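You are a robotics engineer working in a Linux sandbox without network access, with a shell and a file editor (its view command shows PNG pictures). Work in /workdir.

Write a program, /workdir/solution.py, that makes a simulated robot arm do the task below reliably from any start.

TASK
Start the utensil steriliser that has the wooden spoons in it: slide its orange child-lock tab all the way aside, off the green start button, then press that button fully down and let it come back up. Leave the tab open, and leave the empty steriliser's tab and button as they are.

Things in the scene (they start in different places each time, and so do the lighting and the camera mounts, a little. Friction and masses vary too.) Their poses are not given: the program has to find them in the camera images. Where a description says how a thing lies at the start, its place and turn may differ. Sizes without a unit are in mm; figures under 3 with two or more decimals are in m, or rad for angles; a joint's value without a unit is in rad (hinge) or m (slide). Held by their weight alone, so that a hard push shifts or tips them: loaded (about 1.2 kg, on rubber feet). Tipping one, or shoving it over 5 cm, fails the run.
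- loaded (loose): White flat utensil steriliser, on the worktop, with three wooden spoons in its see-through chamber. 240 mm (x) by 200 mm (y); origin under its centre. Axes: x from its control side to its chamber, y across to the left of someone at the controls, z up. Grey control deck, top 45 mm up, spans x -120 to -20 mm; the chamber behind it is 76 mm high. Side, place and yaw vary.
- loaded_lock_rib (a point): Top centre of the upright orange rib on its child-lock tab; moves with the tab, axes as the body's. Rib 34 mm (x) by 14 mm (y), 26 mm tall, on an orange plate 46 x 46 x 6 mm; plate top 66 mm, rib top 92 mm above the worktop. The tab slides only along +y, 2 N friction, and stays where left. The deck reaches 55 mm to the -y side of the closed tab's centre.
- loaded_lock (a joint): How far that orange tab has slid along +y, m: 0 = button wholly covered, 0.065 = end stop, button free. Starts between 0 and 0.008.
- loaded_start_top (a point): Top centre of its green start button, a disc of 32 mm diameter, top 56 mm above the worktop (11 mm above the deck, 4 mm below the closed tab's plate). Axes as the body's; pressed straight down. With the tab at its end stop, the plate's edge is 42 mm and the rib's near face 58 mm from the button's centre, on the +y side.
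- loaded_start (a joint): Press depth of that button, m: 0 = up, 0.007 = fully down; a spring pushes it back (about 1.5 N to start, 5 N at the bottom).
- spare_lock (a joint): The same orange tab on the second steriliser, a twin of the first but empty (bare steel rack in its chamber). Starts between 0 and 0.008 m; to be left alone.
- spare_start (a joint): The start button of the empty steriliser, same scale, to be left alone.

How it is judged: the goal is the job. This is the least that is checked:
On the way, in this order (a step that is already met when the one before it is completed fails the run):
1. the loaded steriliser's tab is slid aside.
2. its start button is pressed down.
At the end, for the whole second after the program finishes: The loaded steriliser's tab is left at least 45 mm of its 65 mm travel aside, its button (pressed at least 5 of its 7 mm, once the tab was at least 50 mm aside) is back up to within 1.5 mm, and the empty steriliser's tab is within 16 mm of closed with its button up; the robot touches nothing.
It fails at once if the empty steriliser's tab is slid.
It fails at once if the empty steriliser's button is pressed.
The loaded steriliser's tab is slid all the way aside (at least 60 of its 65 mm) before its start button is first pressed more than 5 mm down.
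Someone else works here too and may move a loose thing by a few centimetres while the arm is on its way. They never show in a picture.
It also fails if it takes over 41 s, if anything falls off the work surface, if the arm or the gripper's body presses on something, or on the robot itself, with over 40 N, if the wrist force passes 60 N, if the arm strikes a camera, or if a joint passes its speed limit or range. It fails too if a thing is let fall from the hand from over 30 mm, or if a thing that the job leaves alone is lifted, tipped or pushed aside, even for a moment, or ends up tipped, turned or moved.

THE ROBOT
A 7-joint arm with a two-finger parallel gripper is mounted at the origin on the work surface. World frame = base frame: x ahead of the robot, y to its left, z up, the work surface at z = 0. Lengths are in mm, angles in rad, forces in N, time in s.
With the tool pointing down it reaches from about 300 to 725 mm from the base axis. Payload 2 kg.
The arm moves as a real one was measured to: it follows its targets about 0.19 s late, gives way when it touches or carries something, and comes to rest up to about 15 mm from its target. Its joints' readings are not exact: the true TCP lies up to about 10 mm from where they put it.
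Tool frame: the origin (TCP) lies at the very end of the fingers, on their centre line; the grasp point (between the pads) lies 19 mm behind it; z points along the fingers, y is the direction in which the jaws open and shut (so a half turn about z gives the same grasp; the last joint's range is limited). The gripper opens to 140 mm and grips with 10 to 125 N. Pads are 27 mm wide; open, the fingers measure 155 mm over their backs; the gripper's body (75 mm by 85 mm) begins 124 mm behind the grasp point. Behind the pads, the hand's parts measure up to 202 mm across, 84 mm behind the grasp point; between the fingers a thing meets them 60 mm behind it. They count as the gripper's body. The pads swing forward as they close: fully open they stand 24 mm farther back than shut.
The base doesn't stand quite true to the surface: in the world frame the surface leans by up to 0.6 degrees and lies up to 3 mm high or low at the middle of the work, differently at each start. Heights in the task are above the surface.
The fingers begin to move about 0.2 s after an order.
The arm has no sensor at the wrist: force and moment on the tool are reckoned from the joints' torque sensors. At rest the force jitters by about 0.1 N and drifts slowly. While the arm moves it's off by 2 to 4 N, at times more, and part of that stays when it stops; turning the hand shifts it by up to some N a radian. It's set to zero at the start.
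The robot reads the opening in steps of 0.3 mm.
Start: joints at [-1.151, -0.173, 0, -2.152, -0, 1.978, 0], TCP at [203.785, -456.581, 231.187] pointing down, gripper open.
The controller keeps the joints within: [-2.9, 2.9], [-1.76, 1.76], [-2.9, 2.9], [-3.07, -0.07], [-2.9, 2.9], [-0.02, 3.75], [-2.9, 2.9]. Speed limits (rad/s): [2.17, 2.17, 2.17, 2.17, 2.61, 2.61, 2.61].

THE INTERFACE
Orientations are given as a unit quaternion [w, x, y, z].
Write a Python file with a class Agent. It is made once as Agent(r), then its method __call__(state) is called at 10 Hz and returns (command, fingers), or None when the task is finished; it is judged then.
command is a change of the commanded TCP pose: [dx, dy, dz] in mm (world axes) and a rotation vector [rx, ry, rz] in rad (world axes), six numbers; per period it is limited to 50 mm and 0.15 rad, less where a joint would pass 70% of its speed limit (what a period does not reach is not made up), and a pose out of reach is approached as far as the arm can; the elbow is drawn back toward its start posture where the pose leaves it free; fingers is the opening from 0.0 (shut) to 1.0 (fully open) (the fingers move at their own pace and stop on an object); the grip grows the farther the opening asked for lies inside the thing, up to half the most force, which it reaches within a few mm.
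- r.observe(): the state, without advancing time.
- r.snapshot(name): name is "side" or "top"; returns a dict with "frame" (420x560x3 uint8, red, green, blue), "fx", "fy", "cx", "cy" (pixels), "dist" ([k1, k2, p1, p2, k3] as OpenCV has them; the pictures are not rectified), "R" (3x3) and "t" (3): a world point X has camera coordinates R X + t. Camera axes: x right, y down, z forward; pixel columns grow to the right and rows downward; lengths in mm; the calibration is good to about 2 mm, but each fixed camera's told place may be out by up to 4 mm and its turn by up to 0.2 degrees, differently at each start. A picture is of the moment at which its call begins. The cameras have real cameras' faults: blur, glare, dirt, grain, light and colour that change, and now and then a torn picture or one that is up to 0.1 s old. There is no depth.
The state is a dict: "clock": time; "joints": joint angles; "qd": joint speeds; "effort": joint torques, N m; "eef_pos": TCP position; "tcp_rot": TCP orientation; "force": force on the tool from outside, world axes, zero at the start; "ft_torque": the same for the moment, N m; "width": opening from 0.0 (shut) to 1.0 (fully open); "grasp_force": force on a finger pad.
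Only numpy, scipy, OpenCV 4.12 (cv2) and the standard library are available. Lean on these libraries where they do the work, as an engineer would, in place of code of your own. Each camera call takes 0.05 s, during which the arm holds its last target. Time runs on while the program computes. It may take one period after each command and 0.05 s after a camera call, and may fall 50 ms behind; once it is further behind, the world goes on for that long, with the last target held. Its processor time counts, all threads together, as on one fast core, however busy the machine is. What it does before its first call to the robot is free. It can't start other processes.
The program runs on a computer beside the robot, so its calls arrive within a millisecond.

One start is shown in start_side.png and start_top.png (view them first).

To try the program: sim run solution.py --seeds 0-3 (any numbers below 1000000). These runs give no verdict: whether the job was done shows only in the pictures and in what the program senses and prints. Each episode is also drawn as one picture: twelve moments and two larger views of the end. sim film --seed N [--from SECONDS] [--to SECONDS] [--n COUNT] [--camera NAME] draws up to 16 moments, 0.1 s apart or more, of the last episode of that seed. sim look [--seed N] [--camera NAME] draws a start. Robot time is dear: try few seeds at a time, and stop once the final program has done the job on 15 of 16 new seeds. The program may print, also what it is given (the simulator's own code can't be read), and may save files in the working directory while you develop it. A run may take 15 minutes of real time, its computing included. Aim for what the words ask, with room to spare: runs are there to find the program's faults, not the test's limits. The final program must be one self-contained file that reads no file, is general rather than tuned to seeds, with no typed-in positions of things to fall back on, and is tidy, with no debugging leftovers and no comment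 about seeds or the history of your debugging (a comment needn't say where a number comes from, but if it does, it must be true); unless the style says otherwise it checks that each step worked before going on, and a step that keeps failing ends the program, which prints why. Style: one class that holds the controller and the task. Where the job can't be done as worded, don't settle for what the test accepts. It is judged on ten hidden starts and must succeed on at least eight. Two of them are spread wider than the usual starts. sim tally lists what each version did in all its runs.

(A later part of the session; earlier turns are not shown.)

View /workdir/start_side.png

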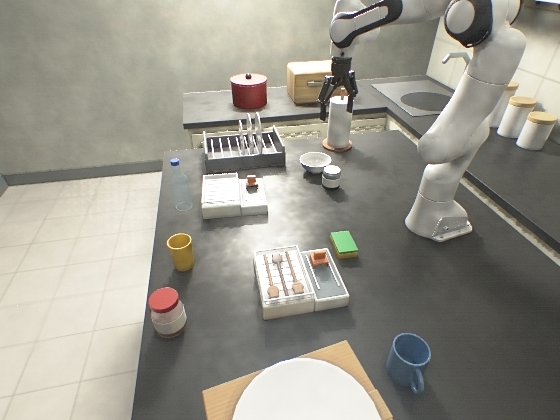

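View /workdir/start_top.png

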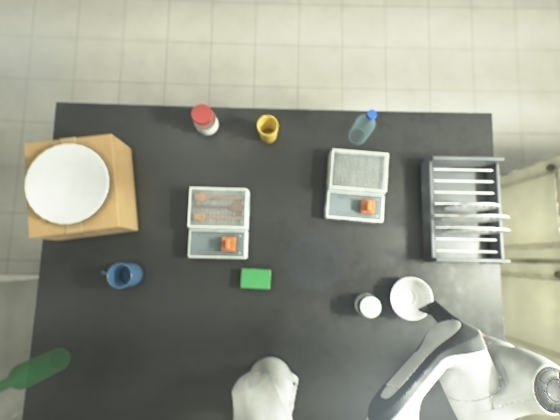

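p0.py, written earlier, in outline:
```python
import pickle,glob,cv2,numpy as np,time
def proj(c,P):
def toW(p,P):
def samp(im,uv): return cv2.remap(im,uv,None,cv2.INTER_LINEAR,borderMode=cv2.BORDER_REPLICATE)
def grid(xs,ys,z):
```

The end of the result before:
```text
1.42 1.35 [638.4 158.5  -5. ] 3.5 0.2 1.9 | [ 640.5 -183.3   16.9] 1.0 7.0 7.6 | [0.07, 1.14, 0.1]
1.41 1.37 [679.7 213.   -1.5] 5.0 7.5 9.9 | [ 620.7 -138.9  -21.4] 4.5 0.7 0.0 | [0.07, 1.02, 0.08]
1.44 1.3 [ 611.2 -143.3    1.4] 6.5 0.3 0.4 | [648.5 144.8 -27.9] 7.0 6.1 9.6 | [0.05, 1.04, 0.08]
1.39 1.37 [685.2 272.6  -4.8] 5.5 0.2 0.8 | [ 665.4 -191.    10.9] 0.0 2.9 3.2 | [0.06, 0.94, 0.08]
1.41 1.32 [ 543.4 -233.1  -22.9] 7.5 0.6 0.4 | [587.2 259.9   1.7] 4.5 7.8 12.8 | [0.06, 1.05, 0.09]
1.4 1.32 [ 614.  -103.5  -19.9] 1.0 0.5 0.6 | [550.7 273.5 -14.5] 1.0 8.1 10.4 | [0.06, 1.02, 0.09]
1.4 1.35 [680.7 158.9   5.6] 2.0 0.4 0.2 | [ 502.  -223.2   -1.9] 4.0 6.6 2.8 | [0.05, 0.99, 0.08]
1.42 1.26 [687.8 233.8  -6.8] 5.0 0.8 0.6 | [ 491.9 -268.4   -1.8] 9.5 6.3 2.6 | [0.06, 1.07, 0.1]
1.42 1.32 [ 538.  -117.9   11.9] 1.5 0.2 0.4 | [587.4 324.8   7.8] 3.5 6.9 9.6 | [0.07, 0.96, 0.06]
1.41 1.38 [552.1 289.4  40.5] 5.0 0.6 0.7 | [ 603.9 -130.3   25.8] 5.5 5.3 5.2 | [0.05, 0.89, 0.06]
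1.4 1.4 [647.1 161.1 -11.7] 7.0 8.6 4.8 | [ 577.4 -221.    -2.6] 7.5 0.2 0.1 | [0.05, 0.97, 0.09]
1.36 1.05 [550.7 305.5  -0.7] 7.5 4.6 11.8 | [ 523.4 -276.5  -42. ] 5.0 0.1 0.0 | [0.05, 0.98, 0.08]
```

```bash
cd /workdir; cat > wrap.txt <<'E'

import pickle
Base=Agent
class Agent(Base):
    def __init__(s,r):
        super().__init__(r);s.log=[];s.pics=[];s.tag='';s.key=None
    def __call__(s,st):
        c=super().__call__(st)
        s.log.append((s.tag,dict(st),None if s.pose is None else s.pose.copy(),s.goal.copy()))
        if c is None: pickle.dump((s.log,s.pics),open('/workdir/data/r%s.pkl'%s.key,'wb'))
        return c
    def P(s,*a): print('%.1f'%s.state['clock'],*[np.round(x,1).tolist() if not isinstance(x,str) else x for x in a])
    def B(s): return s.to_world([0,0,-s.pose[2]],s.state['eef_pos']-[*s.pose[:2],0])
    def snap(s,tag,cam='side'): s.pics.append((tag,s.robot.snapshot(cam),s.pose.copy(),s.state['eef_pos']))
    def choose_steriliser(s,a):
        yield from super().choose_steriliser(a)
        s.key='%d_%d'%tuple(s.pose[:2]);s.P('key',s.key,s.pose*[1,1,57.3])
    def look(s):
        old=s.pose.copy()
        yield from super().look()
        s.P('look shift',(s.pose-old)*[1,1,57.3],'slide',s.slide,'raw',s.raw);s.snap('look','top')
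    def fit(s,v,p):
        r=super().fit(v,p)
        eye=s.to_world([0,0,-p[2]],v['eye']-[p[0],p[1],0]);P,N=s.outline(eye,CLOSED_TAB,3);S=np.arange(-10,80,.5)
        s.raw=S[np.argmax([s.edge_score(v,'orange',r[0],P+[0,x,0],4*N) for x in S])]
        return r
    def feel_height(s):
        s.tag='feel';yield from super().feel_height();s.P('dz',s.height_error);s.snap('feel');s.tag=''
    def push_rib(s,c):
        s.tag='push';yield from super().push_rib(c);s.tag=''
    def push_down(s,t):
        s.tag='press';r=yield from super().push_down(t);s.P('stroke',r);s.tag='';return r
    def wait(s,n):
        if s.tag=='press': s.P('bottom',s.B()-[0,0,s.height_error]);s.snap('press')
        yield from Base.wait(n)
E
cat > v2.py <<'E'
import pickle,sys,cv2,numpy as np,glob
from p0 import proj,toW
np.set_printoptions(suppress=True,linewidth=250,precision=1)
rows=[]
for k in sys.argv[1:]:
    log,pics=pickle.load(open(f'data/r{k}.pkl','rb'));print('==',k)
    for tag,ax in (('feel',2),('push',1),('press',2)):
        L=[l for l in log if l[0]==tag]
        if not L: continue
        B=np.array([toW([0,0,-l[2][2]],l[1]['eef_pos']-[*l[2][:2],0]) for l in L]);F=np.array([toW([0,0,-l[2][2]],l[1]['force']) for l in L])
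        print(tag,'from',B[0],'to',B[-1],'range',B.min(0),B.max(0))
        if tag!='feel': print('  ',' '.join('%.0f:%.1f'%(b,abs(d)) for b,d in zip(B[1:,ax],np.diff(B[:,ax]))),'| maxF %.1f'%abs(F[:,ax]-F[0,ax]).max())
    row=[]
    for tag,c,p,e in (pics[:3]+pics[-2:]):
        uv=proj(c,toW(p,np.array([[-40,0,60.]]) if tag=='look' else np.array([[-72,-30,70.]])))[0];n=100 if tag=='look' else 60
        row.append(cv2.resize(cv2.getRectSubPix(c['frame'],(n,n),(float(uv[0]),float(uv[1]))),(300,300),interpolation=cv2.INTER_CUBIC))
    rows.append(np.hstack(row+[row[0]*0]*(5-len(row))))
cv2.imwrite('pics/v.png',np.vstack(rows)[...,::-1])
E
cat solution.py wrap.txt > dev.py; sim run dev.py --seeds 2-5 | tee out.txt; python3 v2.py $(grep -oP 'key \K\S+' out.txt)
```

View /workdir/pics/v.png

```text
seed 2: ran (31.31 s, 0.76 s of it while the program computed)
  peaks (forces smoothed over 0.04 s; joint_speed as a share of its limit): {'wrist_N': 11.03, 'joint_speed': 0.36}
  printed:
    0.1 key 679_212 [679.8, 213.0, -1.5]
    3.9 look shift [-0.1, -0.1, 0.0] slide 4.5 raw 4.5
    8.3 dz 5.7
    18.0 look shift [-0.0, 0.1, -0.1] slide 64.5 raw 64.5
    26.3 bottom [-72.6, -45.8, 50.0]
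    27.1 stroke 7.0
    29.5 look shift [0.2, -0.1, 0.1] slide 64.5 raw 64.5
    Done: button pressed and released, tab seen 64 mm aside.
seed 3: ran (31.53 s, 0.68 s of it while the program computed)
  peaks (forces smoothed over 0.04 s; joint_speed as a share of its limit): {'wrist_N': 11.01, 'joint_speed': 0.37}
  printed:
    0.1 key 640_-183 [640.5, -183.3, 16.8]
    3.3 look shift [0.1, 0.0, 0.0] slide 1.0 raw 1.0
    8.1 dz 2.4
    18.5 look shift [-1.0, 1.6, -0.4] slide 65.0 raw 65.5
    26.3 bottom [-72.1, -43.9, 49.7]
    27.1 stroke 7.1
    29.7 look shift [0.5, -0.0, -0.0] slide 65.0 raw 65.5
    Done: button pressed and released, tab seen 65 mm aside.
seed 4: ran (31.11 s, 0.76 s of it while the program computed)
  peaks (forces smoothed over 0.04 s; joint_speed as a share of its limit): {'wrist_N': 9.79, 'joint_speed': 0.38}
  printed:
    0.1 key 587_259 [587.2, 259.9, 1.7]
    3.9 look shift [-0.0, 0.0, -0.0] slide 4.5 raw 4.5
    8.3 dz 6.8
    18.7 look shift [0.1, 0.4, 0.1] slide 65.0 raw 65.5
    26.1 bottom [-71.3, -45.5, 49.9]
    27.0 stroke 6.8
    29.4 look shift [0.1, -0.0, -0.0] slide 65.0 raw 65.5
    Done: button pressed and released, tab seen 65 mm aside.
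seed 5: ran (30.85 s, 0.8 s of it while the program computed)
  peaks (forces smoothed over 0.04 s; joint_speed as a share of its limit): {'wrist_N': 11.66, 'joint_speed': 0.36}
  printed:
    0.1 key 492_-268 [492.0, -268.3, -1.8]
    3.1 look shift [-0.1, 0.2, 0.1] slide 9.0 raw 9.0
    8.0 dz 0.6
    17.7 look shift [-1.8, 2.4, -0.4] slide 65.0 raw 66.0
    25.9 bottom [-73.5, -43.9, 49.7]
    26.8 stroke 6.6
    29.1 look shift [0.0, 0.0, 0.0] slide 65.0 raw 66.0
    Done: button pressed and released, tab seen 65 mm aside.
seed 2 drawn, picture: /workdir/pics/film_18_2.png
seed 3 drawn, picture: /workdir/pics/film_18_3.png
seed 4 drawn, picture: /workdir/pics/film_18_4.png
seed 5 drawn, picture: /workdir/pics/film_18_5.png
4 run
== 679_212
feel from [-72.5 -41.1 117.5] to [-74.8 -42.7  97.7] range [-75.7 -44.9  97.7] [-71.2 -41.1 118.5]
push from [-70.2 -79.8  85.4] to [-70.3  -1.6  83.3] range [-74.9 -79.8  83.1] [-70.1   0.7  85.5]
   -80:0.0 -79:0.3 -78:1.1 -77:1.8 -75:2.0 -73:1.9 -71:1.7 -69:1.6 -68:1.6 -66:1.6 -65:1.6 -63:1.6 -61:1.6 -60:1.6 -60:0.1 -59:0.2 -59:0.3 -58:1.1 -56:1.8 -54:2.1 -52:2.1 -50:2.0 -48:1.9 -46:1.8 -45:1.8 -43:1.8 -41:1.8 -39:1.9 -37:1.9 -35:1.9 -34:1.8 -32:1.8 -30:1.8 -28:1.8 -26:1.8 -24:1.8 -23:1.8 -21:1.8 -19:1.8 -17:1.8 -15:1.8 -14:1.8 -12:1.8 -10:1.8 -8:1.8 -6:1.8 -5:1.8 -3:1.8 -1:1.8 1:1.8 1:0.0 1:0.1 -2:2.2 | maxF 3.0
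press from [-75.9 -46.4  76.4] to [-72.3 -45.7  56.7] range [-75.9 -46.4  55.6] [-72.3 -45.7  76.4]
   76:0.8 75:0.7 74:0.9 73:1.1 72:1.3 70:1.3 69:1.3 68:1.2 67:1.2 66:1.2 64:1.1 63:1.1 63:0.6 63:0.0 62:0.2 62:0.6 61:0.8 60:0.7 60:0.6 59:0.6 58:0.6 58:0.6 57:0.6 56:0.6 56:0.6 56:0.1 56:0.0 56:0.0 56:0.0 56:0.0 56:0.0 56:0.0 56:0.0 56:0.0 56:0.0 56:0.0 56:0.1 56:0.2 57:0.8 | maxF 10.1
== 640_-183
feel from [-71.3 -42.3 118.6] to [-74.6 -42.   94.6] range [-76.3 -44.1  94.6] [-71.3 -41.3 119.4]
push from [-74.2 -84.6  80.4] to [-71.9   1.7  80. ] range [-74.2 -84.7  77.1] [-68.5   3.6  80.5]
   -85:0.1 -85:0.0 -85:0.1 -84:0.4 -83:0.8 -82:1.1 -81:1.1 -80:1.0 -79:1.1 -78:1.2 -77:1.2 -75:1.4 -74:1.6 -72:1.7 -70:1.8 -68:1.8 -67:1.8 -65:1.8 -63:1.7 -63:0.2 -63:0.1 -62:0.6 -61:1.4 -59:1.8 -57:1.9 -55:1.9 -53:1.8 -51:1.8 -50:1.8 -48:1.8 -46:1.8 -44:1.8 -42:1.8 -41:1.8 -39:1.8 -37:1.8 -35:1.9 -33:1.9 -31:1.9 -29:1.9 -28:1.9 -26:1.9 -24:1.9 -22:1.9 -20:1.9 -18:1.9 -16:1.9 -15:1.9 -13:1.8 -11:1.8 -9:1.8 -7:1.8 -5:1.8 -4:1.8 -2:1.8 0:1.8 2:1.7 3:1.0 4:0.8 2:2.0 | maxF 4.5
press from [-73.3 -43.9  72.9] to [-71.9 -44.1  54.2] range [-73.3 -44.1  52.1] [-71.9 -43.9  73. ]
   73:0.0 73:0.0 73:0.0 73:0.0 72:0.5 71:1.0 70:1.3 69:1.4 67:1.3 66:1.2 65:1.2 64:1.2 63:1.2 61:1.2 60:1.2 59:0.9 59:0.1 59:0.2 58:0.5 58:0.7 57:0.7 56:0.7 56:0.6 55:0.6 54:0.6 54:0.6 53:0.6 53:0.6 52:0.2 52:0.0 52:0.0 52:0.0 52:0.0 52:0.0 52:0.0 52:0.0 52:0.0 52:0.0 52:0.2 53:0.3 54:1.6 | maxF 10.3
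== 587_259
feel from [-74.5 -41.  119.4] to [-72.4 -41.6  98.8] range [-75.  -42.6  98.8] [-72.4 -40.9 120.4]
push from [-69.2 -81.   85.8] to [-70.2  -1.7  83.4] range [-75.6 -81.   83.3] [-69.2   1.   85.8]
   -81:0.3 -80:0.6 -79:1.2 -77:1.6 -76:1.7 -74:1.6 -73:1.5 -71:1.5 -70:1.5 -68:1.5 -67:1.5 -65:1.5 -64:1.6 -62:1.6 -61:1.4 -61:0.0 -60:0.3 -60:0.8 -58:1.5 -56:2.0 -54:2.1 -52:2.0 -50:1.9 -48:1.8 -46:1.8 -45:1.8 -43:1.9 -41:1.9 -39:1.9 -37:1.9 -35:1.9 -33:1.9 -32:1.9 -30:1.9 -28:1.9 -26:1.9 -24:1.9 -22:1.9 -20:1.8 -19:1.8 -17:1.8 -15:1.8 -13:1.8 -11:1.8 -10:1.8 -8:1.8 -6:1.8 -4:1.8 -3:1.8 -1:1.8 1:1.5 1:0.2 1:0.1 -2:2.5 | maxF 4.3
press from [-71.5 -46.3  78.6] to [-71.  -45.4  59.1] range [-71.5 -46.3  56.7] [-71.  -45.4  78.7]
   79:0.0 79:0.0 79:0.0 79:0.1 78:0.6 77:1.1 76:1.3 74:1.4 73:1.3 72:1.2 70:1.2 69:1.2 68:1.2 67:1.2 66:1.2 65:1.2 64:0.9 64:0.1 63:0.3 63:0.6 62:0.8 61:0.7 60:0.7 60:0.6 59:0.6 59:0.7 58:0.7 57:0.7 57:0.4 57:0.0 57:0.0 57:0.0 57:0.0 57:0.0 57:0.0 57:0.0 57:0.1 57:0.4 59:1.9 | maxF 9.9
== 492_-268
feel from [-72.3 -33.1 120.3] to [-70.3 -38.2  92.5] range [-73.5 -38.2  92.5] [-70.3 -33.1 120.4]
push from [-72.7 -75.9  78.8] to [-71.9   0.1  78.7] range [-72.7 -76.   75.7] [-69.7   1.9  78.8]
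   -76:0.1 -76:0.0 -76:0.2 -75:0.6 -74:1.0 -73:1.0 -72:1.1 -71:1.3 -69:1.4 -68:1.4 -67:1.4 -65:1.5 -63:1.6 -62:1.7 -60:1.7 -58:1.7 -58:0.4 -58:0.1 -57:0.5 -56:1.3 -54:1.8 -52:2.0 -50:1.9 -48:1.9 -46:1.8 -45:1.8 -43:1.8 -41:1.8 -39:1.8 -37:1.8 -36:1.8 -34:1.8 -32:1.8 -30:1.8 -28:1.7 -27:1.7 -25:1.8 -23:1.8 -21:1.8 -19:1.8 -18:1.8 -16:1.8 -14:1.8 -12:1.8 -10:1.8 -9:1.8 -7:1.8 -5:1.8 -3:1.8 -2:1.8 -0:1.6 1:1.0 2:0.9 0:1.8 | maxF 3.7
press from [-69.9 -46.5  69. ] to [-73.3 -44.   51.9] range [-73.6 -46.5  50.3] [-69.9 -43.9  69. ]
   69:0.4 68:0.4 68:0.6 67:0.7 66:0.8 65:0.7 65:0.7 64:0.7 63:0.7 63:0.7 62:0.7 61:0.7 60:0.9 59:1.1 58:1.2 57:1.0 57:0.2 57:0.3 56:0.6 55:0.8 54:0.8 54:0.7 53:0.7 52:0.7 52:0.7 51:0.7 50:0.6 50:0.0 50:0.0 50:0.0 50:0.0 50:0.0 50:0.0 50:0.0 50:0.0 50:0.0 50:0.1 51:0.2 52:1.3 | maxF 10.7
```

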